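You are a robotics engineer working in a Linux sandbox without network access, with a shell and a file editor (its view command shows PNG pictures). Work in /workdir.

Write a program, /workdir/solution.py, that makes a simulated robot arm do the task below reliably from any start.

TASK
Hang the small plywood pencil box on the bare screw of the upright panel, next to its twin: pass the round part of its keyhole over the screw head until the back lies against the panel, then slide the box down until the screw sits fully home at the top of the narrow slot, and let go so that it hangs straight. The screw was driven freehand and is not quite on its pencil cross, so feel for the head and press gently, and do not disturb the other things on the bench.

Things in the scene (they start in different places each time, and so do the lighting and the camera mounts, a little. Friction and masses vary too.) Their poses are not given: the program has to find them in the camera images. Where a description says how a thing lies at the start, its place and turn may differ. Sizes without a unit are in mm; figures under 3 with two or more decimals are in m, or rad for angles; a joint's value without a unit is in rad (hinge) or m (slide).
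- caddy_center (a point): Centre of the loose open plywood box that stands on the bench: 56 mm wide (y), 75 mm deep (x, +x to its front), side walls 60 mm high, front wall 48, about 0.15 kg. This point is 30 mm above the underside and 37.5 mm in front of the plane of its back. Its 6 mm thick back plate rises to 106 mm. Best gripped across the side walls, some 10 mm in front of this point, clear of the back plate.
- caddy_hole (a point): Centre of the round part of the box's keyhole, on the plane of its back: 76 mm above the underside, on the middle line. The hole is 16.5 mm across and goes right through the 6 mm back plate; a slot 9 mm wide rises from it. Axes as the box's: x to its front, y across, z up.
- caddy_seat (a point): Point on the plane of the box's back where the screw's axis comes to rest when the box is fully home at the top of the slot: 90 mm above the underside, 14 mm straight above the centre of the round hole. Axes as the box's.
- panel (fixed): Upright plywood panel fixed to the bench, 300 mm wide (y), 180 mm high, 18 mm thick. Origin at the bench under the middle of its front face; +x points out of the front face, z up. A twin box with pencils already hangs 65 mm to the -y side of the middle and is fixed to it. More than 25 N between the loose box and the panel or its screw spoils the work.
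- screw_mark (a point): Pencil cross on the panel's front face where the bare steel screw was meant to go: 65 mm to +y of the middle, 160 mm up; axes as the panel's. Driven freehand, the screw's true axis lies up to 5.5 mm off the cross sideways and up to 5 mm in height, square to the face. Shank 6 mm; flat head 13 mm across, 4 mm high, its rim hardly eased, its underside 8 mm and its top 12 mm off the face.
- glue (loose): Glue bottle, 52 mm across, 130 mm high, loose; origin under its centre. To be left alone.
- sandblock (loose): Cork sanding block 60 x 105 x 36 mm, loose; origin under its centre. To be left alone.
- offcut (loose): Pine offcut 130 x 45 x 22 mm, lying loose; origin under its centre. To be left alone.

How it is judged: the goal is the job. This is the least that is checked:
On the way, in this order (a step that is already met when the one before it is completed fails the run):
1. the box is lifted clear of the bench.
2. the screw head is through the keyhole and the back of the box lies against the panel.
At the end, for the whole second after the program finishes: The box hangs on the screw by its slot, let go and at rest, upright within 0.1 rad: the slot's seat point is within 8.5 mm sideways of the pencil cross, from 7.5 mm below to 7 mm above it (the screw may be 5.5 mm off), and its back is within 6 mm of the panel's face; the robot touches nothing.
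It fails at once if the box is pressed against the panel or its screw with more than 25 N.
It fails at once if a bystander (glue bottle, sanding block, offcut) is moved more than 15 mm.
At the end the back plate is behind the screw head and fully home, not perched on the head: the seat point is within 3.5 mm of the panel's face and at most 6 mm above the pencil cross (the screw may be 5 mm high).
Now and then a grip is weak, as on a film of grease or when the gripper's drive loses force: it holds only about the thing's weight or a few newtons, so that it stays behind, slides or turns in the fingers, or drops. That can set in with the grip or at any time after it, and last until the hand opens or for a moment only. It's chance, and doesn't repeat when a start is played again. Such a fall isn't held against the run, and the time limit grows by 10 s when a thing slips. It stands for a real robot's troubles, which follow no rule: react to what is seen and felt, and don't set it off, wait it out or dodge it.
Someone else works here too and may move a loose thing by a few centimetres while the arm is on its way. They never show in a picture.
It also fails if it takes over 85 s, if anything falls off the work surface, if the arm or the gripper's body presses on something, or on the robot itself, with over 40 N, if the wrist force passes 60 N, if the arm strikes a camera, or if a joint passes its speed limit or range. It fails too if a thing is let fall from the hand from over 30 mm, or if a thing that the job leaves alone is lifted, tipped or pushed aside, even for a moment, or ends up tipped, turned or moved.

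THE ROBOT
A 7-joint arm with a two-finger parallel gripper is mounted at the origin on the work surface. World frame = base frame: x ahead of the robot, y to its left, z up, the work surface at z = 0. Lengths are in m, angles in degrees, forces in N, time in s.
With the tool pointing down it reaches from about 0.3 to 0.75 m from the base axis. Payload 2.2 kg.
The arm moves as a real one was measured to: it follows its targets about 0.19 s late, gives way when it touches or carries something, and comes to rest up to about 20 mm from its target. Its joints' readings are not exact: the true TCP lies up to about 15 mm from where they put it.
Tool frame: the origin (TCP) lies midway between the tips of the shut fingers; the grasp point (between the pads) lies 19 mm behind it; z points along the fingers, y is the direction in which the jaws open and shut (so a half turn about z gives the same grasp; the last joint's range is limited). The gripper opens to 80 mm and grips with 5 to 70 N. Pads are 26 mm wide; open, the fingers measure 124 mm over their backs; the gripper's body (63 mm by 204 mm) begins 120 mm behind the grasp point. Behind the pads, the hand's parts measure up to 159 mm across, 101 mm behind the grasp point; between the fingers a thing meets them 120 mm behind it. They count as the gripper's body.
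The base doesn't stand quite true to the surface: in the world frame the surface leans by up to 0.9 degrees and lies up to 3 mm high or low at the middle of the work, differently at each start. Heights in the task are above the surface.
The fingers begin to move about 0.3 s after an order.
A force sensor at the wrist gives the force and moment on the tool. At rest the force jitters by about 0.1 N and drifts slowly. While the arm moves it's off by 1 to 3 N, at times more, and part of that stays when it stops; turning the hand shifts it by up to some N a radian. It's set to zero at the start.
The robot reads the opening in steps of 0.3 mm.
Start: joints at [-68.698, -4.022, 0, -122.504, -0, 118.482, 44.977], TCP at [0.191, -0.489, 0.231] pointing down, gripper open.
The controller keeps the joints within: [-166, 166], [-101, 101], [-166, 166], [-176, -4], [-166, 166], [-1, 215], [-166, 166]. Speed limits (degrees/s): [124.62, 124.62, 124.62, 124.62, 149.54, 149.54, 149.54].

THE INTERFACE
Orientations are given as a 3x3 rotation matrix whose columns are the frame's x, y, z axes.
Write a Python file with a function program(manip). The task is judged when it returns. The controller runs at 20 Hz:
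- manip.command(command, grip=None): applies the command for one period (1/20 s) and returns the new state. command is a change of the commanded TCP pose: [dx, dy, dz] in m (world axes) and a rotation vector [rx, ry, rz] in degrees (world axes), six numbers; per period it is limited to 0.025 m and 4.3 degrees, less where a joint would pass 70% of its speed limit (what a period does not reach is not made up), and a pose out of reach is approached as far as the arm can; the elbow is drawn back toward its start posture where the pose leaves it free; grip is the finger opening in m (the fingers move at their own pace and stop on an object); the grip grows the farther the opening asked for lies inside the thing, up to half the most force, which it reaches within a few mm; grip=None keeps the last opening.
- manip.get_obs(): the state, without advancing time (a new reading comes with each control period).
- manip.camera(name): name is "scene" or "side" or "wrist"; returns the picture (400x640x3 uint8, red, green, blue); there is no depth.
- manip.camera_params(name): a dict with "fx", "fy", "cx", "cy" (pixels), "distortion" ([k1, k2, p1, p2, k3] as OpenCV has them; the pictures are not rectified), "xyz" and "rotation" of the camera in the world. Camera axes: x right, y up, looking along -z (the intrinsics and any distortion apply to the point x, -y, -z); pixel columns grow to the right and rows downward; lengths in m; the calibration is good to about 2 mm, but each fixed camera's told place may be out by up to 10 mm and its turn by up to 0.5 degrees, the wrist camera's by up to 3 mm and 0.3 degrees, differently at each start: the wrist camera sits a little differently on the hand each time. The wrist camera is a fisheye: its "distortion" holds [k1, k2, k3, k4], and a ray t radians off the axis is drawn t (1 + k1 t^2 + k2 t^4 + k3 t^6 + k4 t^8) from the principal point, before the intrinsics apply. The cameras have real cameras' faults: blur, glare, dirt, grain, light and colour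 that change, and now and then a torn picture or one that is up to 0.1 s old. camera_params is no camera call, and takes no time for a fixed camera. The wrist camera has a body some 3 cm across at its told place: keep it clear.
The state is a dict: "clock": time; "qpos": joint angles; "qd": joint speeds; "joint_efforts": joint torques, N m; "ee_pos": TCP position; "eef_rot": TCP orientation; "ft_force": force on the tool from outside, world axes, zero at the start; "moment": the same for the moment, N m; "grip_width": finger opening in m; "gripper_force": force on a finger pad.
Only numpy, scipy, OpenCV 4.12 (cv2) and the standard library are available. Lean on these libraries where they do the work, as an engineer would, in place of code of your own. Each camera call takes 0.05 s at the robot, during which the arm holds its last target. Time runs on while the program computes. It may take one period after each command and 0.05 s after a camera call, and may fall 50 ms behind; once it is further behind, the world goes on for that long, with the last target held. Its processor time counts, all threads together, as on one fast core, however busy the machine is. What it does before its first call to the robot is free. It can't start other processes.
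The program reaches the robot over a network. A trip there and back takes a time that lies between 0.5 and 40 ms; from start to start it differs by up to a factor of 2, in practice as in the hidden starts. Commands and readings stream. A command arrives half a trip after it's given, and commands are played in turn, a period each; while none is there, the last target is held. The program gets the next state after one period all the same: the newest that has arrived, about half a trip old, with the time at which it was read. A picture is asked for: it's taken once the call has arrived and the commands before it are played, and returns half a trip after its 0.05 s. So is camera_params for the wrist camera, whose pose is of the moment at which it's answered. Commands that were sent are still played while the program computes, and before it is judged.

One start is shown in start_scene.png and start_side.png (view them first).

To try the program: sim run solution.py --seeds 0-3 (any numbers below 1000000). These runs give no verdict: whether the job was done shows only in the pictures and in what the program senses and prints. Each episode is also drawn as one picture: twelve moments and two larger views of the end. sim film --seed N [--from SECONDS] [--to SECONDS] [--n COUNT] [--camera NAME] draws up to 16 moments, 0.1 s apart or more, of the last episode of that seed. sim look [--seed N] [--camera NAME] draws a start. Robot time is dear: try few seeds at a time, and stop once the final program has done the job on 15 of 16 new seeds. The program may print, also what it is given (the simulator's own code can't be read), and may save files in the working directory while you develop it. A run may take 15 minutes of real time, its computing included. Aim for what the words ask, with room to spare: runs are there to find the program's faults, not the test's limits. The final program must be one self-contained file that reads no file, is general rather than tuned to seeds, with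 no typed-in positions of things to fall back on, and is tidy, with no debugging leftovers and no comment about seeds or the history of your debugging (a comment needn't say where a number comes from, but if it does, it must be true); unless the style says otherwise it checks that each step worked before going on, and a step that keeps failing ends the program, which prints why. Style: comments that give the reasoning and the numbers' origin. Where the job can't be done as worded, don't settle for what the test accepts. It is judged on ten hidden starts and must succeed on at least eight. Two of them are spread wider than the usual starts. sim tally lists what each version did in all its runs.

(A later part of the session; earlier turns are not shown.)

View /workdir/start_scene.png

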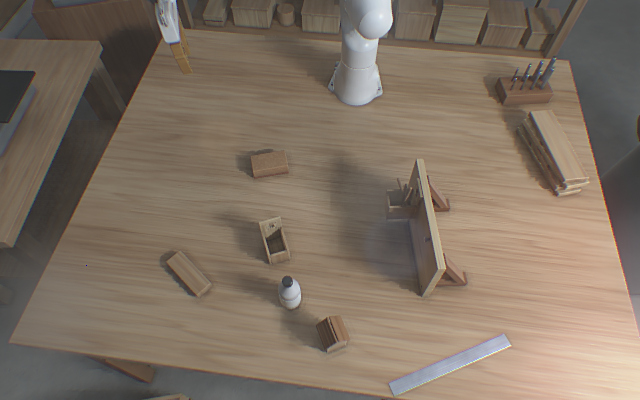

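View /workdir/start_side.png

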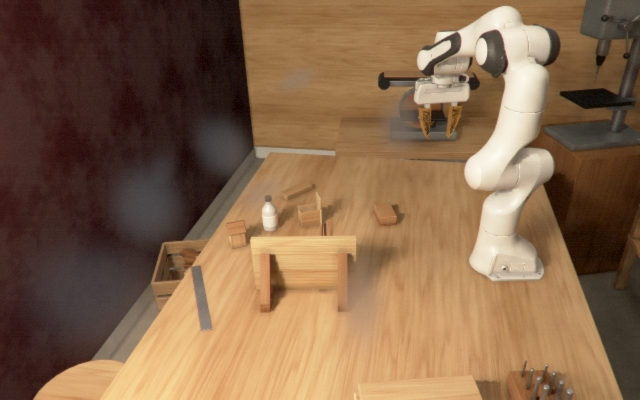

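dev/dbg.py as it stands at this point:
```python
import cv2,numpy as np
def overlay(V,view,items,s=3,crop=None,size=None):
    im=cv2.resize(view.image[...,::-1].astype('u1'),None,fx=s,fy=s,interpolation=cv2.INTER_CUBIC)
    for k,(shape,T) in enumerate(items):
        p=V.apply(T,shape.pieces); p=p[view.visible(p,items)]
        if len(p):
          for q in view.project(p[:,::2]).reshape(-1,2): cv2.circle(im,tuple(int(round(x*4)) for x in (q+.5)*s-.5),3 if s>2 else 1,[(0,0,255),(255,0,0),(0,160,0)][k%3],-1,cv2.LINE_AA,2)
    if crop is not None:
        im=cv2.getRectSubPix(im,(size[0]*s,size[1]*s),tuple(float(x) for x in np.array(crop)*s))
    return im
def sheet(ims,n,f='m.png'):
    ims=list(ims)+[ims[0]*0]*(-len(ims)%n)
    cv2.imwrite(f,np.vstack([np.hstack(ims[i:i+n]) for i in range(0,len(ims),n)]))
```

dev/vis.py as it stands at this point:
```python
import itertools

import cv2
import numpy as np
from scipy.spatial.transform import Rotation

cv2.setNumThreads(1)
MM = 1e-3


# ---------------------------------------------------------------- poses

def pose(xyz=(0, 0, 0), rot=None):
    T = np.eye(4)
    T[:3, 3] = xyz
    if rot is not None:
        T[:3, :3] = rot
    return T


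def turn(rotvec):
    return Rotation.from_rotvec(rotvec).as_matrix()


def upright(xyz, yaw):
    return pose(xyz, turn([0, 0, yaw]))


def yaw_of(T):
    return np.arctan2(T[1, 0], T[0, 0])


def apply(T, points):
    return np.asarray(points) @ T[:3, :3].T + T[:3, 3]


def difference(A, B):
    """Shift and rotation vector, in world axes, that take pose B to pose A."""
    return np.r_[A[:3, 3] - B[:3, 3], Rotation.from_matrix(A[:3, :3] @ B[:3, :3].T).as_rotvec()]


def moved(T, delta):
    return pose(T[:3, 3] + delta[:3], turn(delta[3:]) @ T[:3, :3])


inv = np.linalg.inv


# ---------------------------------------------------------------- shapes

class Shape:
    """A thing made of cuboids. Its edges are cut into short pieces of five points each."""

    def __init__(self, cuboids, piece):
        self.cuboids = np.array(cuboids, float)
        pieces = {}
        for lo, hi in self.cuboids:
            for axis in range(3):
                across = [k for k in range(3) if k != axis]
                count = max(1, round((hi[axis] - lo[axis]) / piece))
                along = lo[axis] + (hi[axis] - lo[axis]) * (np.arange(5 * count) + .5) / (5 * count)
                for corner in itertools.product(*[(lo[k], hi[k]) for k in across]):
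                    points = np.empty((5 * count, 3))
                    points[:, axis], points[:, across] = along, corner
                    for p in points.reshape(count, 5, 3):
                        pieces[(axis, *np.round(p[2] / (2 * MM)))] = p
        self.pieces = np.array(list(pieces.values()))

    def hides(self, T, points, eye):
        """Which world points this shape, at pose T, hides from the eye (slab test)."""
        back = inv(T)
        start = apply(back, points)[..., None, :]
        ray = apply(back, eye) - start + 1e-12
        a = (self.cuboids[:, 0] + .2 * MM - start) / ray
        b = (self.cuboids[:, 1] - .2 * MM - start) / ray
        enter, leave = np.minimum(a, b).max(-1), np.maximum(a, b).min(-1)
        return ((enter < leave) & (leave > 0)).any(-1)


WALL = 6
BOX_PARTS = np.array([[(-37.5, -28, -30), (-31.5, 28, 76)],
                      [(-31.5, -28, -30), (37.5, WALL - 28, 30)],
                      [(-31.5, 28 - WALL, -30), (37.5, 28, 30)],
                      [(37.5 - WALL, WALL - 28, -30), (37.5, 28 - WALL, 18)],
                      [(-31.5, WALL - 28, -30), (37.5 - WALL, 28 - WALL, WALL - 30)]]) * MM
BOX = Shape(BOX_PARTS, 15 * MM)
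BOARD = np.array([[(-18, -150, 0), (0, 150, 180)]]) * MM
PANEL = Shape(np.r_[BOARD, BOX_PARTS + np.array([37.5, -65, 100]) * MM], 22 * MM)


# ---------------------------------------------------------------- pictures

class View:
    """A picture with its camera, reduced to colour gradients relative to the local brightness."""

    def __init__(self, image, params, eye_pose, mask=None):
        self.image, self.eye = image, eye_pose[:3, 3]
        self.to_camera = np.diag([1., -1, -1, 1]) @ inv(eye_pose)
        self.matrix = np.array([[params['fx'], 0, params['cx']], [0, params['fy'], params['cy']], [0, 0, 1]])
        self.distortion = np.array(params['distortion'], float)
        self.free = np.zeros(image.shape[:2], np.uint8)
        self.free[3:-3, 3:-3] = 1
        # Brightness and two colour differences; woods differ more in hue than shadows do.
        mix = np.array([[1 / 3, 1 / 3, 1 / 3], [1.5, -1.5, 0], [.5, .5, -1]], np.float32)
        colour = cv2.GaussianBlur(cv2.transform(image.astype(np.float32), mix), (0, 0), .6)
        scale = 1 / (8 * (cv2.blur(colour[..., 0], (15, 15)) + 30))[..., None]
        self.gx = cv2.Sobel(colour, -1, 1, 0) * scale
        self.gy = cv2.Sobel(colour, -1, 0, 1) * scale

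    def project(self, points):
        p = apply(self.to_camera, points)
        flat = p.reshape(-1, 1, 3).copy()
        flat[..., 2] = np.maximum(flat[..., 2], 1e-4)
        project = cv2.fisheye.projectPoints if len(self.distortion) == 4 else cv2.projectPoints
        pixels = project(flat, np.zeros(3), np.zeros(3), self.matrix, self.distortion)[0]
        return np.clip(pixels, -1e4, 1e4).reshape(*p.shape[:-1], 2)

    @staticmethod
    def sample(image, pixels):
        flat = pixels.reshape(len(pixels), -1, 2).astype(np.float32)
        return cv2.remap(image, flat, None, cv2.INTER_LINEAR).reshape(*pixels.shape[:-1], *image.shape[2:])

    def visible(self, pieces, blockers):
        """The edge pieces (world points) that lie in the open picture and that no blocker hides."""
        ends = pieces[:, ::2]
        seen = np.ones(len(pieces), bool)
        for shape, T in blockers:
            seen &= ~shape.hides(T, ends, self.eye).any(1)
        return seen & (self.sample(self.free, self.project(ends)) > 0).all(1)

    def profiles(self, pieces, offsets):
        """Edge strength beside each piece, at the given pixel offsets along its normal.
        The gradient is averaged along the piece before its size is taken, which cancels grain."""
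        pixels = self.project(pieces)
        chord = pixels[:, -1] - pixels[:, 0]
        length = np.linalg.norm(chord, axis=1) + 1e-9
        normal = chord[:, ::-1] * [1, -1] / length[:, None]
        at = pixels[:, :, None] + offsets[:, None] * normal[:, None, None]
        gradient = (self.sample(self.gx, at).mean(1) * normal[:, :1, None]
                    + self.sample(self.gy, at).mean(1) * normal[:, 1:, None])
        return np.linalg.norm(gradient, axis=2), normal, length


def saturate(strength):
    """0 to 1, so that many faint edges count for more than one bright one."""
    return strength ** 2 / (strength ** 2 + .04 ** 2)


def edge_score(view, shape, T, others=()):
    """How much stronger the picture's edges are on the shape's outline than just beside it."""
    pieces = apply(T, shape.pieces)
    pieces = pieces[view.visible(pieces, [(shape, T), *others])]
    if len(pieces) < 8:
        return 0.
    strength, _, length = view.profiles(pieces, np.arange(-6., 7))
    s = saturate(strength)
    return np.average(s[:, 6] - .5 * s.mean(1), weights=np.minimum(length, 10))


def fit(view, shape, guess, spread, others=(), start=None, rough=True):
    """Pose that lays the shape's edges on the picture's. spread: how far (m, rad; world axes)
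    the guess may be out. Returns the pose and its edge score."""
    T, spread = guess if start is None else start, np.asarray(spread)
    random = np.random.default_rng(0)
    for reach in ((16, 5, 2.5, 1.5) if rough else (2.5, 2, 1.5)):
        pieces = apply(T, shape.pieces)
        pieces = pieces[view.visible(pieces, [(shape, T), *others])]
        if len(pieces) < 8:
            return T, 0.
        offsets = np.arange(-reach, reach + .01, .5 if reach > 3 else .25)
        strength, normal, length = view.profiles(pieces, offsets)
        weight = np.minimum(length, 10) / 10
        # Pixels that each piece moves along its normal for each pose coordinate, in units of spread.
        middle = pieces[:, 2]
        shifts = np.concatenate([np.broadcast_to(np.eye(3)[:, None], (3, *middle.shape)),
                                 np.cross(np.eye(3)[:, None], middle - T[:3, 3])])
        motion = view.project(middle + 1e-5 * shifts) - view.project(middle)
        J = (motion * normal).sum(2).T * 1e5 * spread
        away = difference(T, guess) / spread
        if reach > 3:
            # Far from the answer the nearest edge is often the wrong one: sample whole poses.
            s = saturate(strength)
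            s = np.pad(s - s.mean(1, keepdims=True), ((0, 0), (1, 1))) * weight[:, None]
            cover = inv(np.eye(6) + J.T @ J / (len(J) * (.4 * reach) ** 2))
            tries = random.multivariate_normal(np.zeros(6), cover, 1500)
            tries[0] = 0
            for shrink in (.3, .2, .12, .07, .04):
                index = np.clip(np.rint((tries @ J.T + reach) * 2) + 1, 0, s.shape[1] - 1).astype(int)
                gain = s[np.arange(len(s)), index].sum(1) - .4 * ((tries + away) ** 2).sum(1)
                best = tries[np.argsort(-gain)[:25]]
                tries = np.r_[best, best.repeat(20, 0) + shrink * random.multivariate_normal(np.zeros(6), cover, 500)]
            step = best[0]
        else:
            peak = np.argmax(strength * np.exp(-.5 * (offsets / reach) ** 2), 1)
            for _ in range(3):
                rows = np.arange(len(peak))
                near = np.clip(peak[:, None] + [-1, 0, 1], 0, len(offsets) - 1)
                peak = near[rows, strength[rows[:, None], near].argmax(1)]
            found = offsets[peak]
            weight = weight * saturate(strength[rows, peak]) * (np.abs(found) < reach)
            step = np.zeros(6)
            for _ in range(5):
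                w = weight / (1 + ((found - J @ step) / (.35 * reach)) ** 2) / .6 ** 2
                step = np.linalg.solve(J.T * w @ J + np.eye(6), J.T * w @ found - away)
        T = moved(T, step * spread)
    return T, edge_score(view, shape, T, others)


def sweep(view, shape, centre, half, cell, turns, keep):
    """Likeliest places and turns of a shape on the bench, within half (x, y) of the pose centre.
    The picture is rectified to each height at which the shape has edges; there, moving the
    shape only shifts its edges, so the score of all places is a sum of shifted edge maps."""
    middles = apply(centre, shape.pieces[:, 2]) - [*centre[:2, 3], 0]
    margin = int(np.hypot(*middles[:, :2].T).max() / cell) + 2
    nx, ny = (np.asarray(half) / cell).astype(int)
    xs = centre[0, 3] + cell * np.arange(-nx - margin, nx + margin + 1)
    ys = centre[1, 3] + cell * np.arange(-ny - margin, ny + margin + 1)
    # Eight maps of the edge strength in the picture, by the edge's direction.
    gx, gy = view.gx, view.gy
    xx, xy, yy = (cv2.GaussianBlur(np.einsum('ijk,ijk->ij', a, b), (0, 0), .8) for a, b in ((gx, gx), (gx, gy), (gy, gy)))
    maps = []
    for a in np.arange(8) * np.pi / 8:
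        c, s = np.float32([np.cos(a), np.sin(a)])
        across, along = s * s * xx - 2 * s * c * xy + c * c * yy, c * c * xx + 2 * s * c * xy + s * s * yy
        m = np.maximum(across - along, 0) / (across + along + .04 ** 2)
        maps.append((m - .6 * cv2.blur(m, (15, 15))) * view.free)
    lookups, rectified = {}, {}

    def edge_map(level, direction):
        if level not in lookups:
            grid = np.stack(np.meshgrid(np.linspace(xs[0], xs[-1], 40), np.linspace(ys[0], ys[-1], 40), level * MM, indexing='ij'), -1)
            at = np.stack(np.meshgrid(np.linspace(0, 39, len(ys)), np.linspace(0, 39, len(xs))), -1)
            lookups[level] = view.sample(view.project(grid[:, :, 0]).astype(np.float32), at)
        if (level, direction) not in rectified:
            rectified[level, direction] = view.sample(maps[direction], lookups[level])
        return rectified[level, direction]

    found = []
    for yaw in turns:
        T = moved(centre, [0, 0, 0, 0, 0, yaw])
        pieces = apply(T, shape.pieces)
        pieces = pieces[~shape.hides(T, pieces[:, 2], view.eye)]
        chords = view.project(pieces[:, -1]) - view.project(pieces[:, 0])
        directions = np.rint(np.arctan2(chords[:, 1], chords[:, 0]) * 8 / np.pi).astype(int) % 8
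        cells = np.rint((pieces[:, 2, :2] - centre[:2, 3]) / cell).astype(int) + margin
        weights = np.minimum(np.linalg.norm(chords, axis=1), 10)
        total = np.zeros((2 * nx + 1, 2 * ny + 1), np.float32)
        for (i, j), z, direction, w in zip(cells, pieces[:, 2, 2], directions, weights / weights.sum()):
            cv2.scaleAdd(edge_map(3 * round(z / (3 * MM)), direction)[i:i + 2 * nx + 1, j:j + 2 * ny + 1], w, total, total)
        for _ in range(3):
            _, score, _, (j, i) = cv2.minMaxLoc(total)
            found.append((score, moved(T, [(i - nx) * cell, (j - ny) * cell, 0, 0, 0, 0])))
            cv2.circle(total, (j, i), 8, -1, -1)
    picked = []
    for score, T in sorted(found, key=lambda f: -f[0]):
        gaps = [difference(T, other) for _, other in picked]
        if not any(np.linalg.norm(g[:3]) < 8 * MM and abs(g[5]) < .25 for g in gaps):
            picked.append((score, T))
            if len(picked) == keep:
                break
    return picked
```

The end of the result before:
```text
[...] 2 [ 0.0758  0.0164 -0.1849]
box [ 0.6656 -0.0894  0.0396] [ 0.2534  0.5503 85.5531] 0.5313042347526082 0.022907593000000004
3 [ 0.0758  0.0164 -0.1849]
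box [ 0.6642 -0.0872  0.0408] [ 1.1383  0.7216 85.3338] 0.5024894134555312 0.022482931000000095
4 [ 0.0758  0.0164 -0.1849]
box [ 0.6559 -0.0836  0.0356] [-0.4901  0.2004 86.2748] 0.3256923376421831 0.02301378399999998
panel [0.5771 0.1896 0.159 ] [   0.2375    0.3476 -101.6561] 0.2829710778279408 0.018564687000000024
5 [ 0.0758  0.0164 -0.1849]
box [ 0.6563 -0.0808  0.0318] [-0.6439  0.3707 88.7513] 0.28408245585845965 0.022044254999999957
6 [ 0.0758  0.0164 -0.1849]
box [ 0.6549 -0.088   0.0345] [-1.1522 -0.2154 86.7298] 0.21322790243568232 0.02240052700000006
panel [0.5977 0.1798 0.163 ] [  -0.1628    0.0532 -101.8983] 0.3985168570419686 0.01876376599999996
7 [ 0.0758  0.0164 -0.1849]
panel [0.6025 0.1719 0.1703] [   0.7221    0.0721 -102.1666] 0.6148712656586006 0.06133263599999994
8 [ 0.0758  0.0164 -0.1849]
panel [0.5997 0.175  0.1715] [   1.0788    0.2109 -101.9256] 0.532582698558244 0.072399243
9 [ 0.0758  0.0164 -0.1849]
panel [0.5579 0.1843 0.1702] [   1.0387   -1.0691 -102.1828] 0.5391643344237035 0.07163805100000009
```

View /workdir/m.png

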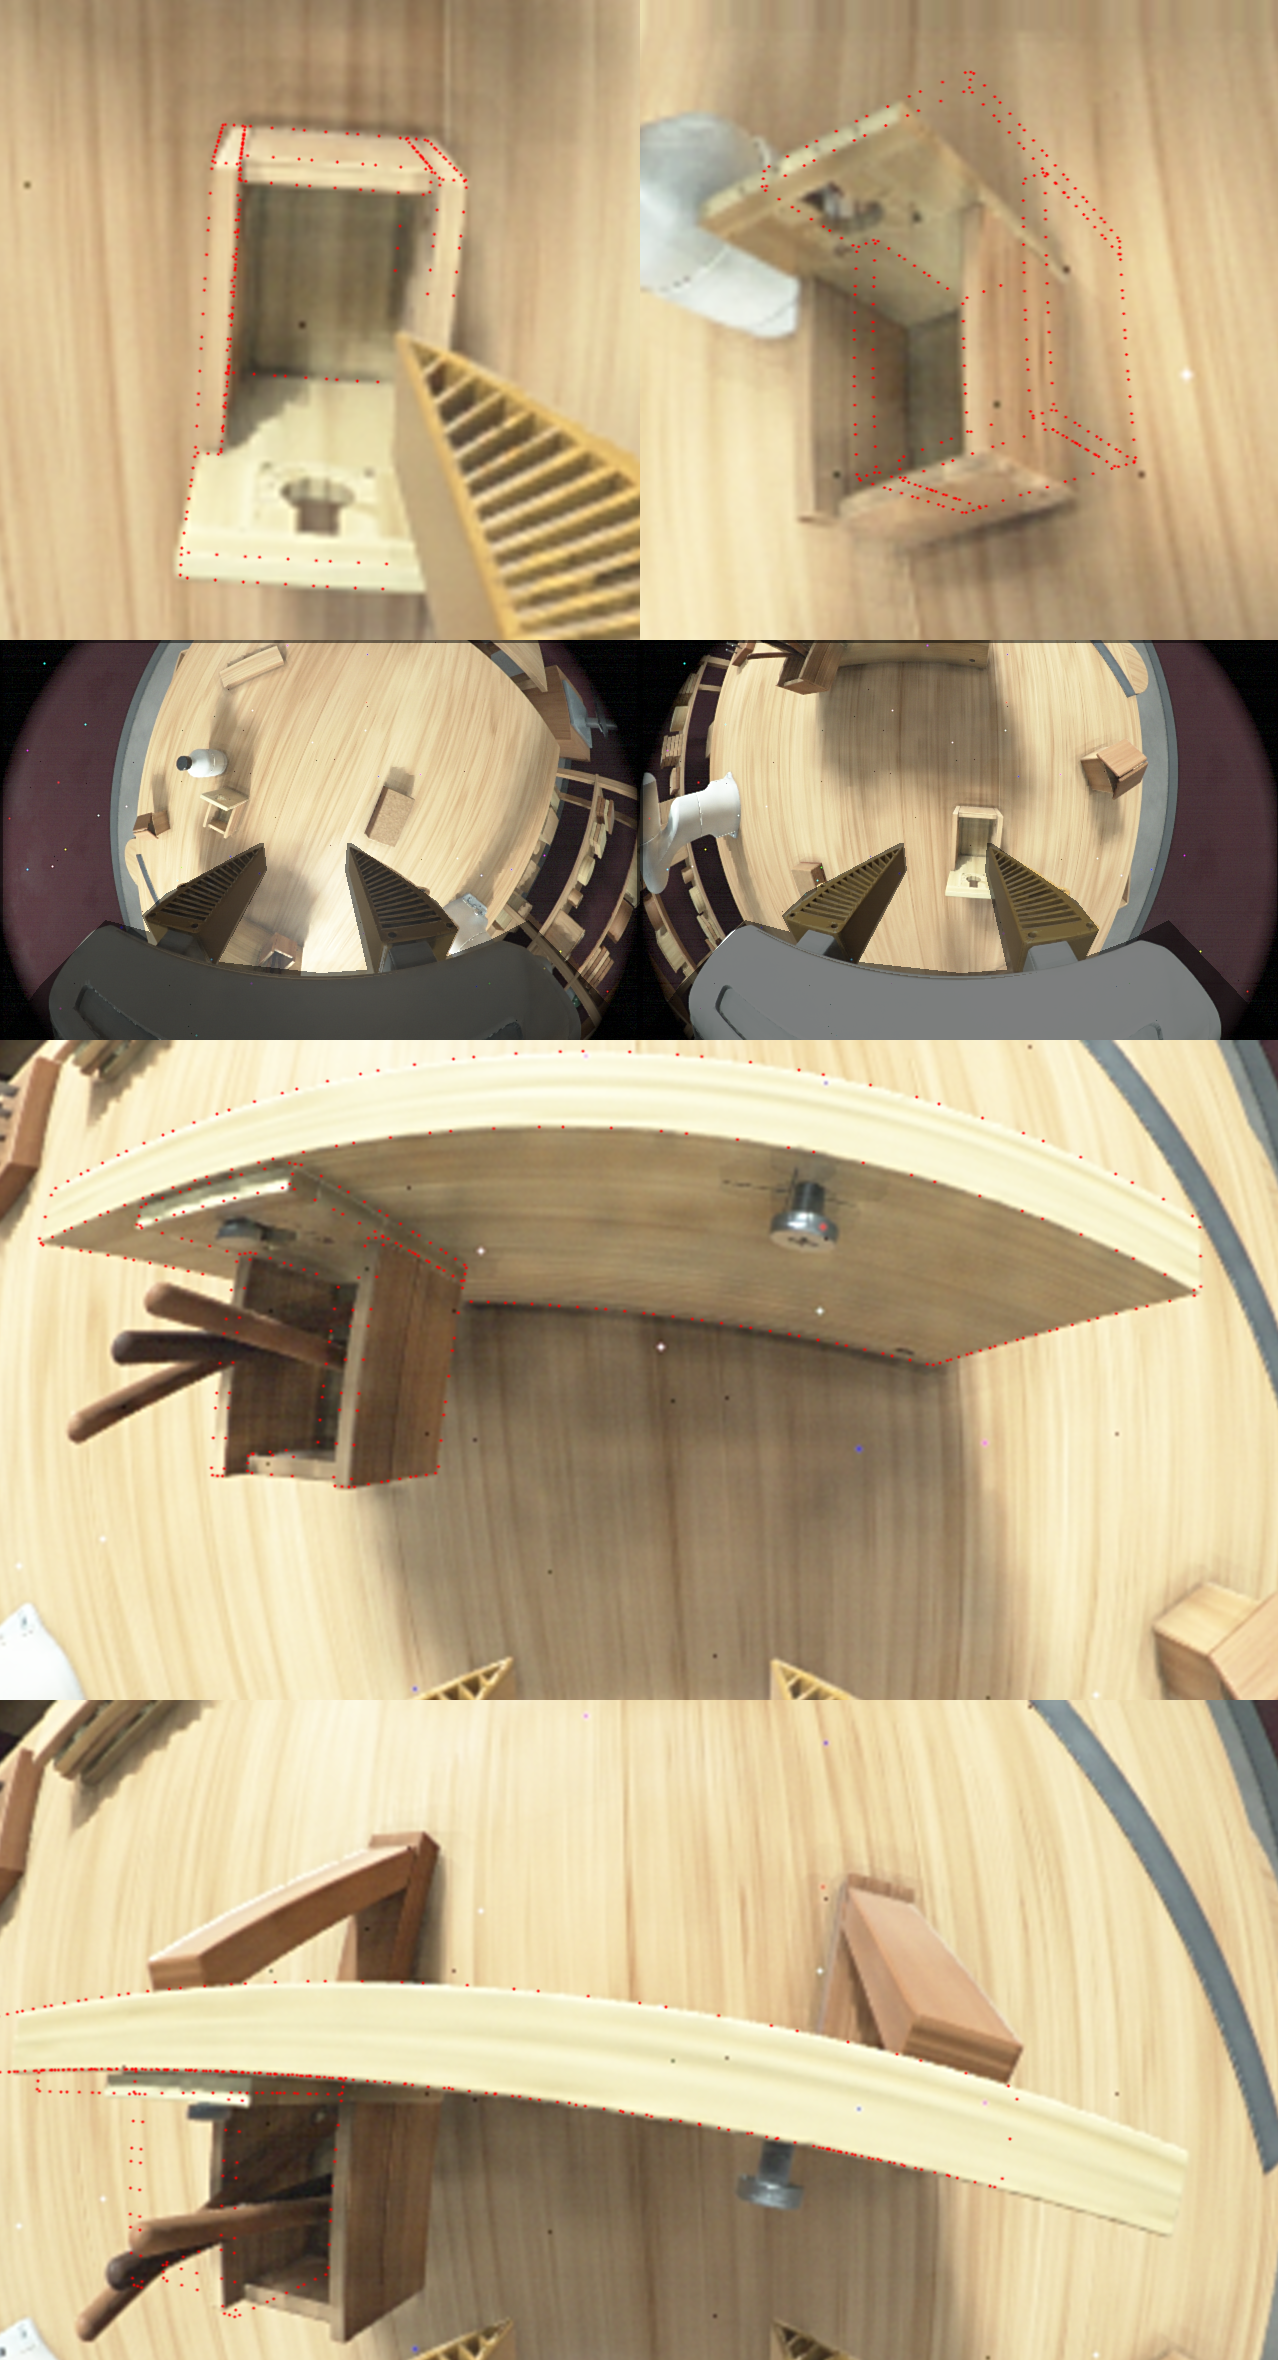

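```bash
cd /workdir; python3 - <<'E'
s=open('dev/vis.py').read()
s=s.replace("def __init__(self, image, params, eye_pose, mask=None):","def __init__(self, image, params, eye_pose):")
old=s[s.index("    # Eight maps of the edge strength"):s.index("    lookups, rectified")]
s=s.replace(old,"")
s=s.replace("view.sample(maps[direction]","view.sample(view.edge_maps[direction]")
s=s.replace('''    def project(self, points):''','''    @functools.cached_property
    def edge_maps(self):
        """Edge strength above its surroundings, one map for each of eight edge directions."""
        xx, xy, yy = (cv2.GaussianBlur(np.einsum('ijk,ijk->ij', a, b), (0, 0), .8)
                      for a, b in ((self.gx, self.gx), (self.gx, self.gy), (self.gy, self.gy)))
        maps = []
        for angle in np.arange(8) * np.pi / 8:
            c, s = np.float32([np.cos(2 * angle), np.sin(2 * angle)])
            m = np.maximum(c * (yy - xx) - 2 * s * xy, 0) / (xx + yy + EDGE ** 2)
            maps.append((m - .6 * cv2.blur(m, (15, 15))) * self.free)
        return maps

    def cover(self, points):
        """Leave the outline of these world points out of all matching."""
        cv2.fillConvexPoly(self.free, cv2.convexHull(self.project(points).astype(np.int32)), 0)
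        self.__dict__.pop('edge_maps', None)

    def project(self, points):''')
s=s.replace("import itertools","import functools\nimport itertools").replace("(strength ** 2 + .04 ** 2)","(strength ** 2 + EDGE ** 2)").replace("class View:","EDGE = .04  # relative change per pixel at which an edge counts half\n\n\nclass View:")
s+='''

def locate(view, shape, centre, half, cell, turns, keep, spread, others=()):
    """Sweep, then fit the best candidates. Returns (pose, score) pairs, the best first."""
    fits = [fit(view, shape, T, spread, others) for _, T in sweep(view, shape, centre, half, cell, turns, keep)]
    return sorted(fits, key=lambda f: -f[1])


def corners(lo, hi):
    return np.array(list(itertools.product(*zip(lo, hi)))) * MM


SCREW_GRID = np.stack(np.meshgrid(np.arange(-1.5, 1.6, .5), np.arange(-7, 7.1, .35), np.arange(-7, 7.1, .35),
                                  indexing='ij'), -1) * MM


def screw_evidence(view, panel, others):
    """Edge score of the screw's outline for each offset in SCREW_GRID from the pencil cross."""
    eye = apply(inv(panel), view.eye) - MARK
    facing = np.arctan2(eye[2], eye[1])
    t = np.linspace(-.4, .4, 5)

    def ring(x, radius, angle):
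        return np.stack(np.broadcast_arrays(x, radius * np.cos(angle), radius * np.sin(angle)), -1) * MM

    # The rim of the head's top is seen all round only from in front; of its underside, the near half.
    arcs = (np.arange(12)[:, None] - 2.5 + t) * np.pi / 6 + facing
    pieces = [*ring(12, 6.5, arcs if eye[0] > 30 * MM else arcs[:6]), *ring(8, 6.5, arcs[:6])]
    for side in (facing - np.pi / 2, facing + np.pi / 2):
        pieces += [ring(10 + 4 * t, 6.5, side), ring(2 + 3 * t, 3, side), ring(5 + 3 * t, 3, side)]
    pieces = apply(panel, np.array(pieces) + MARK)
    pieces = pieces[view.visible(pieces, [(PANEL, panel), *others])]
    if len(pieces) < 8:
        return np.zeros(SCREW_GRID.shape[:3])
    pixels = view.project(pieces)
    chord = pixels[:, -1] - pixels[:, 0]
    length = np.linalg.norm(chord, axis=1) + 1e-9
    normal = chord[:, ::-1] * [1, -1] / length[:, None]
    # An offset of a few mm only shifts the outline in the picture, so score whole shifts once.
    head = MARK + [10 * MM, 0, 0]
    per_metre = (view.project(apply(panel, head + np.eye(3) * MM)) - view.project(apply(panel, head))) / MM
    shifts = SCREW_GRID @ per_metre
    reach = int(np.abs(shifts).max()) + 2
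    size = (2 * reach + 1,) * 2
    total = np.zeros(size, np.float32)
    for points, (nx, ny), weight in zip(pixels, normal, length / length.sum()):
        gradient = sum(nx * cv2.getRectSubPix(view.gx, size, tuple(p)) + ny * cv2.getRectSubPix(view.gy, size, tuple(p))
                       for p in points[::2]) / 3
        total += weight * np.sqrt(np.linalg.norm(gradient, axis=2) / EDGE + .25)
    flat = (shifts + reach).reshape(len(shifts), -1, 2).astype(np.float32)
    return cv2.remap(total - np.median(total), flat, None, cv2.INTER_CUBIC).reshape(shifts.shape[:3])


# ---------------------------------------------------------------- the arm

class Setback(Exception):
    """A step did not work; the job can be taken up again."""


PERIOD = .05
DOWN = np.diag([1., -1, -1])
# The arm is a Franka Panda: its published modified Denavit-Hartenberg table (a, d, alpha).
LINKS = [(0, .333, 0), (0, 0, -90), (0, .316, 90), (.0825, 0, 90), (-.0825, .384, -90), (0, 0, 90), (.088, 0, 90)]
FLANGE_TO_TCP = .2053
# Springs at the flange and in the joints, and the joints' dry friction (N m): round figures that
# match the joint torques logged in trial moves.
FLANGE_SPRING = np.diag([400., 400, 400, 15, 15, 15])
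JOINT_SPRING = np.diag([40., 30, 50, 25, 35, 25, 10])
FRICTION = np.array([.5, 1.2, .5, .9, .45, .5, .36])
MAX_TWIST = np.radians(158)  # joint 7 ends at 166; the elbow's swing takes up some of the rest


def jacobians(qpos):
    """At the TCP and at the flange."""
    T, axes, origins = np.eye(4), [], []
    for (a, d, alpha), q in zip(LINKS, np.radians(qpos)):
        c, s, ca, sa = np.cos(q), np.sin(q), np.cos(np.radians(alpha)), np.sin(np.radians(alpha))
        T = T @ [[c, -s, 0, a], [s * ca, c * ca, -sa, -sa * d], [s * sa, c * sa, ca, ca * d], [0, 0, 0, 1]]
        axes.append(T[:3, 2])
        origins.append(T[:3, 3])
    return [np.c_[np.cross(axes, apply(T, [0, 0, .107 + out]) - origins), axes].T for out in (FLANGE_TO_TCP, 0)]


def wrap(angle):
    return (angle + np.pi) % (2 * np.pi) - np.pi


def twist_of(T):
    """Joint 7's angle for a hand pose that points about downwards, from the jaws' heading."""
    return wrap(np.arctan2(T[1, 3], T[0, 3]) + np.pi / 4 - np.arctan2(T[0, 1], -T[1, 1]))


def reachable(T):
    """The pose pulled in to where the arm is not yet stretched and joint 7 is off its stops."""
    wrist = T[:3, 3] - (.107 + FLANGE_TO_TCP) * T[:3, 2]
    radius = np.hypot(*wrist[:2])
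    excess = max(0, radius - .088 - np.sqrt(.712 ** 2 - (wrist[2] - .333) ** 2))
    T = moved(T, [*(-excess * wrist[:2] / radius), 0, 0, 0, 0])
    twist = twist_of(T)
    return moved(T, [0, 0, 0, 0, 0, twist - np.clip(twist, -MAX_TWIST, MAX_TWIST)])


def at_height(T, z):
    return pose([T[0, 3], T[1, 3], z], T[:3, :3])


class Arm:
    """Makes the soft, sticky arm hold a goal pose to a fraction of a millimetre."""

    def __init__(self, manip):
        self.manip, self.state = manip, manip.get_obs()
        self.goal = self.due = self.sent = self.hand
        self.trim, self.zero = np.zeros(6), np.zeros(3)
        self.forces = collections.deque([np.zeros(3)], 6)
        self.lens = manip.camera_params('wrist')
        self.mount = inv(self.hand) @ pose(self.lens['xyz'], self.lens['rotation'])

    @property
    def hand(self):
        return pose(self.state['ee_pos'], self.state['eef_rot'])

    @property
    def force(self):
        return np.mean(list(self.forces)[-2:], 0) - self.zero

    def tare(self):
        self.zero = np.mean(self.forces, 0)

    def step(self, goal=None, grip=None, yielding=(), learn=True):
        """One period. Along the yielding axes the arm is left as a plain spring."""
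        self.goal = self.goal if goal is None else goal
        self.due = moved(self.due, .22 * difference(self.goal, self.due))  # the arm follows 0.19 s late
        error = difference(self.due, self.hand)
        for axis in yielding:
            error[:3] -= axis * (axis @ error[:3])
        if learn:
            self.trim += 2 * PERIOD * np.clip(error, -np.repeat([5 * MM, .02], 3), np.repeat([5 * MM, .02], 3))
        # Friction leaves a dead band of some 4 mm either way. Lead the target by just under
        # the torque that each joint needs to move the way it should.
        J, flange = jacobians(self.state['qpos'])
        back = np.linalg.pinv(J, rcond=.02)
        wanted = back @ (error + difference(self.goal, self.due))
        torque = .9 * FRICTION * np.clip(wanted / np.radians(.08), -1, 1)
        spring = back.T @ (flange.T @ FLANGE_SPRING @ flange + JOINT_SPRING) @ back
        lead = np.linalg.lstsq(spring, back.T @ torque, rcond=1e-6)[0]
        change = difference(moved(self.goal, self.trim + lead), self.sent)
        # Stay under the controller's limits, since what it cuts off is lost without notice.
        change /= max(1, np.linalg.norm(change[:3]) / .024, np.linalg.norm(change[3:]) / np.radians(4.2),
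                      np.abs(back @ change).max() / np.radians(4.2))
        self.sent = moved(self.sent, change)
        self.state = self.manip.command([*change[:3], *np.degrees(change[3:])], grip)
        self.forces.append(np.array(self.state['ft_force']))

    def move(self, end, speed=.25, grip=None, limit=10, watch=None):
        """Straight, eased move at about this mean speed. Joint 7 turns the way that stays in range."""
        start, before = self.goal, self.forces[-1]
        twist = twist_of(end) - twist_of(start)
        swing = wrap(np.arctan2(end[1, 3], end[0, 3]) - np.arctan2(start[1, 3], start[0, 3]))
        shift = end[:3, 3] - start[:3, 3]
        tilt = difference(moved(end, [0, 0, 0, 0, 0, twist - swing]), start)[3:]
        duration = .3 + max(np.linalg.norm(shift) / speed, abs(twist) / 1., abs(swing - twist) / .95, np.linalg.norm(tilt) / .6)
        for t in np.linspace(0, 1, int(duration / PERIOD) + 1)[1:]:
            s = t * t * (3 - 2 * t)
            goal = moved(moved(start, [*(s * shift), *(s * tilt)]), [0, 0, 0, 0, 0, s * (swing - twist)])
            self.step(goal, grip, learn=False)
            if np.linalg.norm(self.forces[-1] - before) > limit:
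                self.goal = self.due = self.hand
                raise Setback('the hand ran into something')
            if watch:
                watch()

    def settle(self, within, timeout=2., watch=None):
        """Until the hand stands still this near its goal (a turn counted at 100 mm)."""
        recent = collections.deque(maxlen=4)
        for _ in range(int(timeout / PERIOD)):
            self.step()
            recent.append(self.hand)
            if watch:
                watch()
            off, drift = (np.linalg.norm(difference(T, self.hand) * np.repeat([1, .1], 3)) for T in (self.goal, recent[0]))
            if len(recent) == 4 and off < within and drift < max(.2 * MM, within / 4):
                return

    def fingers(self, opening, yielding=()):
        """Order an opening and wait until the fingers have stopped (they start 0.3 s late)."""
        widths = []
        for k in range(40):
            self.step(grip=opening, yielding=yielding, learn=False)
            widths.append(self.state['grip_width'])
            if k >= 11 and np.ptp(widths[-4:]) < .4 * MM:
                break
        return widths[-1]

    def picture(self, name, frames):
        """The median of three frames removes a torn one and much of the grain."""
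        shots = [self.manip.camera(name) for _ in range(frames)]
        if frames == 1:
            return shots[0]
        a, b, c = shots
        return np.maximum(np.minimum(a, b), np.minimum(np.maximum(a, b), c))

    def scene_view(self):
        lens = self.manip.camera_params('scene')
        return View(self.picture('scene', 3), lens, pose(lens['xyz'], lens['rotation']))

    def wrist_view(self, frames=3):
        """View with the hand's own parts covered; view.hand is the hand's pose in it."""
        image = self.picture('wrist', frames)
        self.state = self.manip.get_obs()
        view = View(image, self.lens, self.hand @ self.mount)
        view.hand = self.hand
        cv2.fillPoly(view.free, [HAND_OUTLINE], 0)
        for side in (-1, 1):
            finger = (FINGER + [0, self.state['grip_width'] / 2, 0]) * [1, side, 1]
            view.cover(apply(self.hand, finger))
        return view


# The gripper's body in the wrist picture (pixels) and a finger's hull from its pad (tool frame),
# both traced from pictures.
HAND_OUTLINE = np.array([(0, 400), (40, 340), (105, 275), (150, 288), (220, 318), (320, 329),
                         (420, 322), (490, 296), (528, 275), (590, 340), (640, 400)])
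FINGER = np.array([(x, y, z) for x in (-15, 15) for y, z in ((-1, 3), (4, 3), (-1, -125), (38, -100), (38, -125))]) * MM


# ---------------------------------------------------------------- the job

HOLE = np.array([-37.5, 0, 46]) * MM
SEAT = np.array([-37.5, 0, 60]) * MM
MARK = np.array([0, 65, 160]) * MM
GRASP = pose(np.array([-1, 0, -4]) * MM, turn([0, 0, np.pi]) @ DOWN)
OPEN, SHUT = 73 * MM, 40 * MM
CLEAR = 150 * MM


def spread(shift, height, tilt, yaw):
    return np.array([shift * MM, shift * MM, height * MM, *np.radians([tilt, tilt, yaw])])


class Job:
    def __init__(self, manip):
        self.arm = Arm(manip)
        self.panel = self.box = self.held = self.screw = None
        self.bench = 0.

    def say(self, text):
        print(f"{self.arm.state['clock']:5.1f} s  {text}")

    def survey(self):
        view = self.arm.scene_view()
        self.panel, score = locate(view, PANEL, pose([.52, 0, 0]), (.26, .42), 4 * MM, np.radians(np.arange(0, 360, 3)), 4,
                                   spread(5, 5, .6, 2))[0]
        view.cover(apply(self.panel, corners((-110, -160, 0), (0, 160, 180))))
        view.cover(apply(self.panel, corners((0, -100, 60), (85, -30, 200))))
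        found = locate(view, BOX, pose([.52, 0, .03]), (.28, .48), 3 * MM, np.radians(np.arange(0, 360, 10)), 6, spread(2, 2, .5, 4))
        self.box = found[0][0]
        self.say(f'panel {self.panel[:3,3].round(3)} {np.degrees(yaw_of(self.panel)):.0f} {score:.2f} box {self.box[:3,3].round(3)} {np.degrees(yaw_of(self.box)):.0f} {found[0][1]:.2f}')

    def find_box(self):
        view = self.arm.wrist_view()
        found = locate(view, BOX, self.box, (.08, .08), 2 * MM, np.radians(np.arange(0, 360, 8)), 5, spread(4, 10, 1, 4))
        self.say(f'box {[(T[:3,3].round(3), round(np.degrees(yaw_of(T))), round(s,2)) for T,s in found[:3]]}')
        T, score = found[0]
        if score < .25:
            raise Setback('the box is not under the hand')
        self.box = upright(T[:3, 3], yaw_of(T))

    def track_box(self):
        view = self.arm.wrist_view()
        T, score = fit(view, BOX, self.box, spread(4, 5, 1, 2))
        self.say(f'track {(difference(T,self.box)*1e3).round(1)} {score:.2f}')
        if score < .25:
            return self.find_box()
        self.box = upright(T[:3, 3], yaw_of(T))

    def pick(self):
        arm = self.arm
        arm.move(reachable(at_height(self.box @ GRASP, CLEAR + .015)), .3, OPEN)
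        arm.settle(8 * MM, 1)
        self.find_box()
        for _ in range(4):
            grasp = reachable(self.box @ GRASP)
            above = moved(grasp, [0, 0, .095, 0, 0, 0])
            if np.linalg.norm(difference(above, arm.goal) * [1, 1, 0, 0, 0, .1]) > .04:
                arm.move(reachable(at_height(grasp, CLEAR + .015)))
            arm.move(reachable(above), .15)
            arm.settle(3 * MM, 1)
            self.track_box()
            if np.linalg.norm(difference(reachable(self.box @ GRASP), grasp) * [1, 1, 0, 0, 0, .1]) < 8 * MM:
                break
        grasp = reachable(self.box @ GRASP)
        arm.move(moved(grasp, [0, 0, .05, 0, 0, 0]), .12, limit=6)
        arm.move(grasp, .08, limit=6)
        arm.settle(1.5 * MM, 1)
        self.track_box()
        self.bench = self.box[2, 3] - .03
        width = arm.fingers(SHUT)
        self.say(f"grip {width:.4f} {arm.state['gripper_force']:.1f} skew {np.degrees(difference(grasp, self.box @ GRASP)[5]):.1f}")
        self.held = inv(grasp) @ upright(self.box[:3, 3], yaw_of(grasp) + np.pi)
        self.look_in_hand()
        arm.move(moved(grasp, [0, 0, .03, 0, 0, 0]), .1)
        arm.settle(5 * MM, .4)
        self.look_in_hand()

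    def look_in_hand(self, view=None, others=()):
        view = view or self.arm.wrist_view()
        T, score = fit(view, BOX, view.hand @ self.held, spread(2, 3, 2, 1.5), others)
        self.say(f"in hand {(difference(inv(view.hand) @ T, self.held)*1e3).round(1)} {score:.2f} {self.arm.state['gripper_force']:.1f}")
        self.held = inv(view.hand) @ T
        if score < .2:
            raise Setback('the box has slipped')
        return T

    def hand_for(self, gap, up=0.):
        """Hand pose that puts the hole this far in front of the panel, in line with the screw."""
        box = self.panel @ pose(self.screw + [gap, 0, up]) @ pose(rot=turn([0, -np.radians(.5), 0])) @ pose(-HOLE)
        return box @ inv(self.held)

    def look(self, screw=False):
        view = self.arm.wrist_view()
        box = view.hand @ self.held
        T, score = fit(view, PANEL, self.panel, spread(2, 2, .4, .5), [(BOX, box)])
        self.say(f'panel {(difference(T,self.panel)*1e3).round(1)} {score:.2f}')
        self.panel = T
        box = self.look_in_hand(view, [(PANEL, self.panel)])
        if screw:
            e = screw_evidence(view, self.panel, [(BOX, box)])
            self.evidence = self.evidence + e
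            total = self.evidence - .05 * (SCREW_GRID[..., 0] / MM) ** 2
            best = SCREW_GRID[np.unravel_index(total.argmax(), total.shape)]
            self.screw = MARK + best * [0, 1, 1]
            self.say(f'screw {(best*1e3).round(1)} {total.max():.2f} own {(SCREW_GRID[3][np.unravel_index(e[3].argmax(), e[3].shape)]*1e3).round(1)} {e[3].max():.2f}')
        off = apply(inv(self.panel) @ box, HOLE) - self.screw
        self.say(f'hole off {(off*1e3).round(1)} F {(self.arm.force @ self.panel[:3,:3]).round(1)}')
        return off

    def carry(self):
        arm = self.arm
        self.screw, self.evidence = MARK, 0
        self.panel = upright([*self.panel[:2, 3], self.bench], yaw_of(self.panel))
        high = self.bench + CLEAR + .026
        arm.move(reachable(at_height(arm.goal, high)), .2)
        arm.move(reachable(at_height(self.hand_for(.115), high)), .22)
        arm.settle(5 * MM, 1)
        view = arm.wrist_view()
        box = self.look_in_hand(view)
        T, score = locate(view, PANEL, self.panel, (.045, .045), 2 * MM, np.radians([-3, -1.5, 0, 1.5, 3]), 3, spread(3, 6, 1, 1), [(BOX, box)])[0]
        self.say(f'panel {(difference(T,self.panel)*1e3).round(1)} {score:.2f}')
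        self.panel = T
        for gap in (.115, .07, .024):
            arm.move(self.hand_for(gap), .12)
            arm.settle(3 * MM if gap > .03 else 1 * MM, 1.2)
            self.look(True)

    def press(self, push, down=None, shift=(0, 0)):
        """One period of pressing the box towards the panel with this force."""
        arm, R = self.arm, self.panel[:3, :3]
        force = arm.force @ R
        speed = np.array([-np.clip(6 * (push - force[0]), -25, 12), 0, 0])
        axes = [R[:, 0]]
        if down is not None:
            speed[1] = np.clip(1.5 * force[1], -3, 3)
            speed[2] = -np.clip(6 * (down - force[2]), -20, 12)
            axes.append(R[:, 2])
        arm.step(moved(arm.goal, [*(R @ (speed * MM * PERIOD + [0, *shift])), 0, 0, 0]), yielding=axes)
        return force, apply(inv(self.panel) @ arm.hand @ self.held, HOLE) - self.screw

    def thread(self):
        arm = self.arm
        arm.move(self.hand_for(.017), .05)
        arm.settle(.5 * MM, 1.8)
        self.look()
        arm.move(self.hand_for(.016), .05)
        arm.settle(.4 * MM, 1.2)
        arm.tare()
        angle, last, firm = 0., np.zeros(2), 0
        for k in range(300):
            radius = 2 * MM * angle / (2 * np.pi)
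            point = radius * np.array([.6 * np.sin(angle), np.cos(angle)])
            force, off = self.press(3, shift=point - last)
            last = point
            if k % 4 == 0: self.say(f'  press {force.round(1)} {(off*1e3).round(1)} {angle:.1f}')
            firm = firm + 1 if force[0] > 2 else 0
            if off[0] < 3 * MM and firm > 4:
                break
            if off[0] > 10 * MM and firm > 2:
                angle += 5 * MM * PERIOD / max(radius, 1 * MM)
        else:
            raise Setback('the keyhole did not find the screw head')
        self.look()

    def seat(self):
        firm = 0
        for k in range(120):
            force, off = self.press(2.5, 5)
            if k % 4 == 0: self.say(f'  slide {force.round(1)} {(off*1e3).round(1)}')
            firm = firm + 1 if force[2] > 4 else 0
            if firm > 4:
                break
        self.look()
        for _ in range(14):
            force, off = self.press(1, 1.5)
        self.say(f'  eased {force.round(1)} {(off*1e3).round(1)}')

    def release(self):
        arm = self.arm
        box = arm.hand @ self.held
        arm.fingers(.078, np.eye(3))
        self.say(f'open {(difference(arm.hand @ self.held, box)*1e3).round(1)}')
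        arm.goal = arm.due = arm.hand
        arm.move(moved(arm.hand, [*(self.panel[:3, :3] @ [.02, 0, .05]), 0, 0, 0]), .08)
        arm.move(moved(arm.goal, [*(self.panel[:3, :3] @ [.05, 0, .0]), 0, 0, 0]), .1)
        arm.settle(4 * MM, .6)
        view = arm.wrist_view()
        panel, s1 = fit(view, PANEL, self.panel, spread(3, 3, .5, .5), [(BOX, box)])
        box, s2 = fit(view, BOX, panel @ inv(self.panel) @ box, spread(2, 2, 2, 2), [(PANEL, panel)])
        rel = inv(panel) @ box
        self.say(f'final {((apply(rel, SEAT) - self.screw)*1e3).round(1)} {difference(rel, np.eye(4))[3:].round(3)} {s1:.2f} {s2:.2f}')


def program(manip):
    job = Job(manip)
    try:
        job.survey()
        job.pick()
        job.carry()
        job.thread()
        job.seat()
        job.release()
    except Setback as why:
        job.say(f'stopped: {why}')
'''
s=s.replace("import functools","import collections\nimport functools")
open('solution.py','w').write(s)
E
cat > dev/hook.py <<'E'

# ---- dev hook
import pickle as _pk, traceback as _tb
_views=[];_fits=[];_log=[]
_vi=View.__init__
def _init(self,image,params,eye):
    _vi(self,image,params,eye); self.idx=len(_views); _views.append(dict(image=image,params=params,eye=eye,t=_log[-1]['clock'] if _log else 0,free=self.free))
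View.__init__=_init
_f=fit
def fit(view,shape,guess,spread,*a,**k):
    r=_f(view,shape,guess,spread,*a,**k); _fits.append((view.idx,'BOX' if shape is BOX else 'PANEL',guess,spread,r[0],r[1])); return r
_st=Arm.step
def _step(self,*a,**k):
    _st(self,*a,**k); _log.append(dict(self.state,goal=self.goal,trim=self.trim.copy()))
Arm.step=_step
_p=program
def program(m):
    np.set_printoptions(suppress=True,linewidth=200,legacy='1.25')
    k=int(sum(abs(m.camera_params('scene')['xyz']))*1e6); print('key',k)
    try: _p(m)
    except Exception: print(_tb.format_exc())
    _pk.dump((_views,_fits,_log),open(f'data/run_{k}.pkl','wb'))
E
cat > dev/run.sh <<'E'
#!/bin/bash
cd /workdir; cat solution.py dev/hook.py $2 > dev/trial.py; sim run dev/trial.py --seeds $1
E
cat > dev/show.py <<'E'
import sys,pickle; sys.path[:0]=['dev','.']
import solution as V; from solution import *; from dbg import *
def load(k):
    views,fits,log=pickle.load(open(f'data/run_{k}.pkl','rb')); out=[]
    for i,d in enumerate(views):
        v=View(d['image'],d['params'],d['eye']); v.free=d['free']; v.t=d['t']; v.best={}; v.guess={}
        for j,n,g,sp,T,s in fits:
            if j==i and (n not in v.best or s>v.best[n][1]): v.best[n]=(T,s); v.guess[n]=(g,sp)
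        out.append(v)
    return out,log
if __name__=='__main__':
    vs,log=load(sys.argv[1]); ims=[]
    idx=eval(sys.argv[2]) if len(sys.argv)>2 else range(1,len(vs))
    for i in idx:
        v=vs[i]
        im=overlay(V,v,[(getattr(V,n),T) for n,(T,s) in v.best.items()],2,(320,150),(320,300))
        cv2.putText(im,f'{i} t={v.t:.1f} '+' '.join(f'{n}:{s:.2f}' for n,(T,s) in v.best.items()),(5,590),0,.7,(255,255,255),2); ims.append(im)
    sheet(ims,3)
E
chmod +x dev/run.sh; time dev/run.sh 0
```

```text
seed 0: ran (34.92 s, 1.93 s of it while the program computed)
  peaks (forces smoothed over 0.04 s; joint_speed as a share of its limit): {'wrist_N': 4.8, 'joint_speed': 0.46}
  printed:
    key 2182490
      0.0 s  panel [0.513 0.198 0.001] -103 0.57 box [ 0.642 -0.08   0.03 ] 84 0.52
      4.6 s  box [(array([ 0.667, -0.084,  0.038]), 86, 0.56), (array([ 0.67 , -0.071,  0.004]), 86, 0.43), (array([ 0.678, -0.076,  0.033]), 177, 0.4)]
      6.4 s  track [-3.  -0.9  1.3 -7.8 19.   3.5] 0.56
      9.1 s  track [ -1.1  -0.4   1.1  -6.8 -12.8   7.7] 0.60
      9.8 s  grip 0.0543 35.0 skew -0.4
     10.0 s  in hand [-0.9 -0.7  0.3 30.4  4.7 -8.9] 0.61 35.0
     11.1 s  in hand [-0.  -0.   0.  -0.2  0.  -1.5] 0.64 34.9
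     15.8 s  in hand [ 0.5 -0.1 -0.1 -0.9  1.2  3.1] 0.61 34.9
     15.8 s  panel [ 27.9 -10.6   0.4   0.3 -19.2  17.9] 0.55
     18.1 s  panel [-1.8  0.6 -0.6 -1.2 -2.7  3. ] 0.53
     18.1 s  in hand [-0.1  0.   0.2 -1.7 -0.3  3.6] 0.61 34.9
     18.1 s  screw [0.  3.1 3.8] 0.85 own [0.  3.1 3.8] 0.85
     18.1 s  hole off [115.   -0.7  -2.3] F [ 0.5 -0.5 -1.9]
     19.6 s  panel [ 0.3  1.5 -0.1  0.1  3.8 -3.8] 0.56
     19.6 s  in hand [-0.2 -0.1  0.2 -0.6 -1.8  3.2] 0.58 34.9
     19.6 s  screw [0.  3.1 3.8] 1.73 own [0.  3.1 4.2] 0.88
     19.6 s  hole off [72.8  0.1 -0.2] F [ 0.8 -0.5 -2.1]
     21.7 s  panel [ 1.5 -0.   1.   3.3 -3.1 -3.8] 0.64
     21.7 s  in hand [-0.2  0.   0.3 -1.5 -0.3  0.3] 0.54 34.9
     21.7 s  screw [0.  3.1 4.2] 2.39 own [0.  3.1 5.9] 0.73
     21.7 s  hole off [24.2 -0.3 -1.8] F [ 0.7 -0.5 -1.8]
     23.9 s  panel [-0.6 -0.  -0.5  0.5 -0.   0.1] 0.56
     23.9 s  in hand [-0.1  0.1  0.2 -2.3 -0.3  2.2] 0.53 34.9
     23.9 s  hole off [17.3  0.6  0.2] F [ 0.9 -0.4 -1.7]
     25.1 s    press [ 0.  0. -0.] [16.   0.2  0.1] 0.0
     25.4 s    press [0.5 0.2 0. ] [15.8  0.1  0.1] 0.0
     25.6 s    press [0.1 0.1 0. ] [12.4 -0.8  0.1] 0.0
     25.8 s    press [ 0.2 -0.   0.2] [ 9.8 -0.6 -0.3] 0.0
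     25.9 s    press [0.2 0.1 0.1] [ 7.6 -0.1 -0.4] 0.0
     26.1 s    press [0.3 0.1 0.4] [ 5.1  0.2 -0.3] 0.0
     26.4 s    press [ 0.2  0.1 -0.1] [ 2.7  0.  -0.1] 0.0
     26.6 s    press [0.3 0.  0.1] [0.2 0.1 0. ] 0.0
     26.8 s    press [ 1.  -0.1  0.2] [-0.5  0.2 -0.1] 0.0
     26.9 s    press [ 2.4 -0.5  0.4] [-0.7  0.2 -0.2] 0.0
     27.3 s  panel [-0.   0.1 -0.3 -2.1  0.9 -0.1] 0.49
     27.3 s  in hand [-0.7 -0.3  1.   1.4  0.3 -6.7] 0.56 34.9
     27.3 s  hole off [ 0.6 -0.3 -0.9] F [ 2.5 -0.3  0.3]
     27.3 s    slide [ 2.5 -0.3  0.3] [ 0.6 -0.3 -0.9]
     27.5 s    slide [ 2.3 -0.2  0.5] [ 0.6 -0.3 -0.9]
     27.7 s    slide [1.8 0.2 0.6] [ 0.7 -0.6 -1.6]
     27.9 s    slide [ 2.2 -0.   0.9] [ 0.5 -0.7 -4.6]
     28.1 s    slide [2.  0.2 1.1] [ 0.5 -0.6 -7.3]
     28.3 s    slide [ 2.2 -0.2  0.9] [ 0.3 -0.6 -8.9]
     28.5 s    slide [ 2.7 -0.1  1.2] [  0.3  -0.3 -11.6]
     28.7 s    slide [2.3 0.3 1. ] [  0.2  -0.1 -14.2]
     28.9 s    slide [ 2.6 -0.3  1.5] [  0.2  -0.  -16.1]
     29.1 s    slide [ 2.8 -0.6  3.7] [  0.2  -0.  -16.2]
     29.3 s    slide [ 3.2 -1.2  5.2] [  0.2  -0.  -16.3]
     29.6 s  panel [-0.   0.2 -0.2  0.4 -1.  -0.4] 0.48
     29.6 s  in hand [-0.4 -0.1  0.5  3.7  1.6 -3. ] 0.56 35.0
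     29.6 s  hole off [  0.8   0.1 -16.4] F [ 3.  -1.1  5.3]
     30.3 s    eased [1.3 0.5 1.6] [  0.8   0.1 -16.3]
     31.1 s  open [-0.   3.1  0.6  0.5 -1.3  5. ]
     33.6 s  final [ 0.8  0.4 -2.8] [-0.     0.002 -0.002] 0.59 0.57
seed 0 drawn, picture: /workdir/pics/film_21_0.png
1 run

real	1m5.553s
user	0m0.041s
sys	0m0.013s
```

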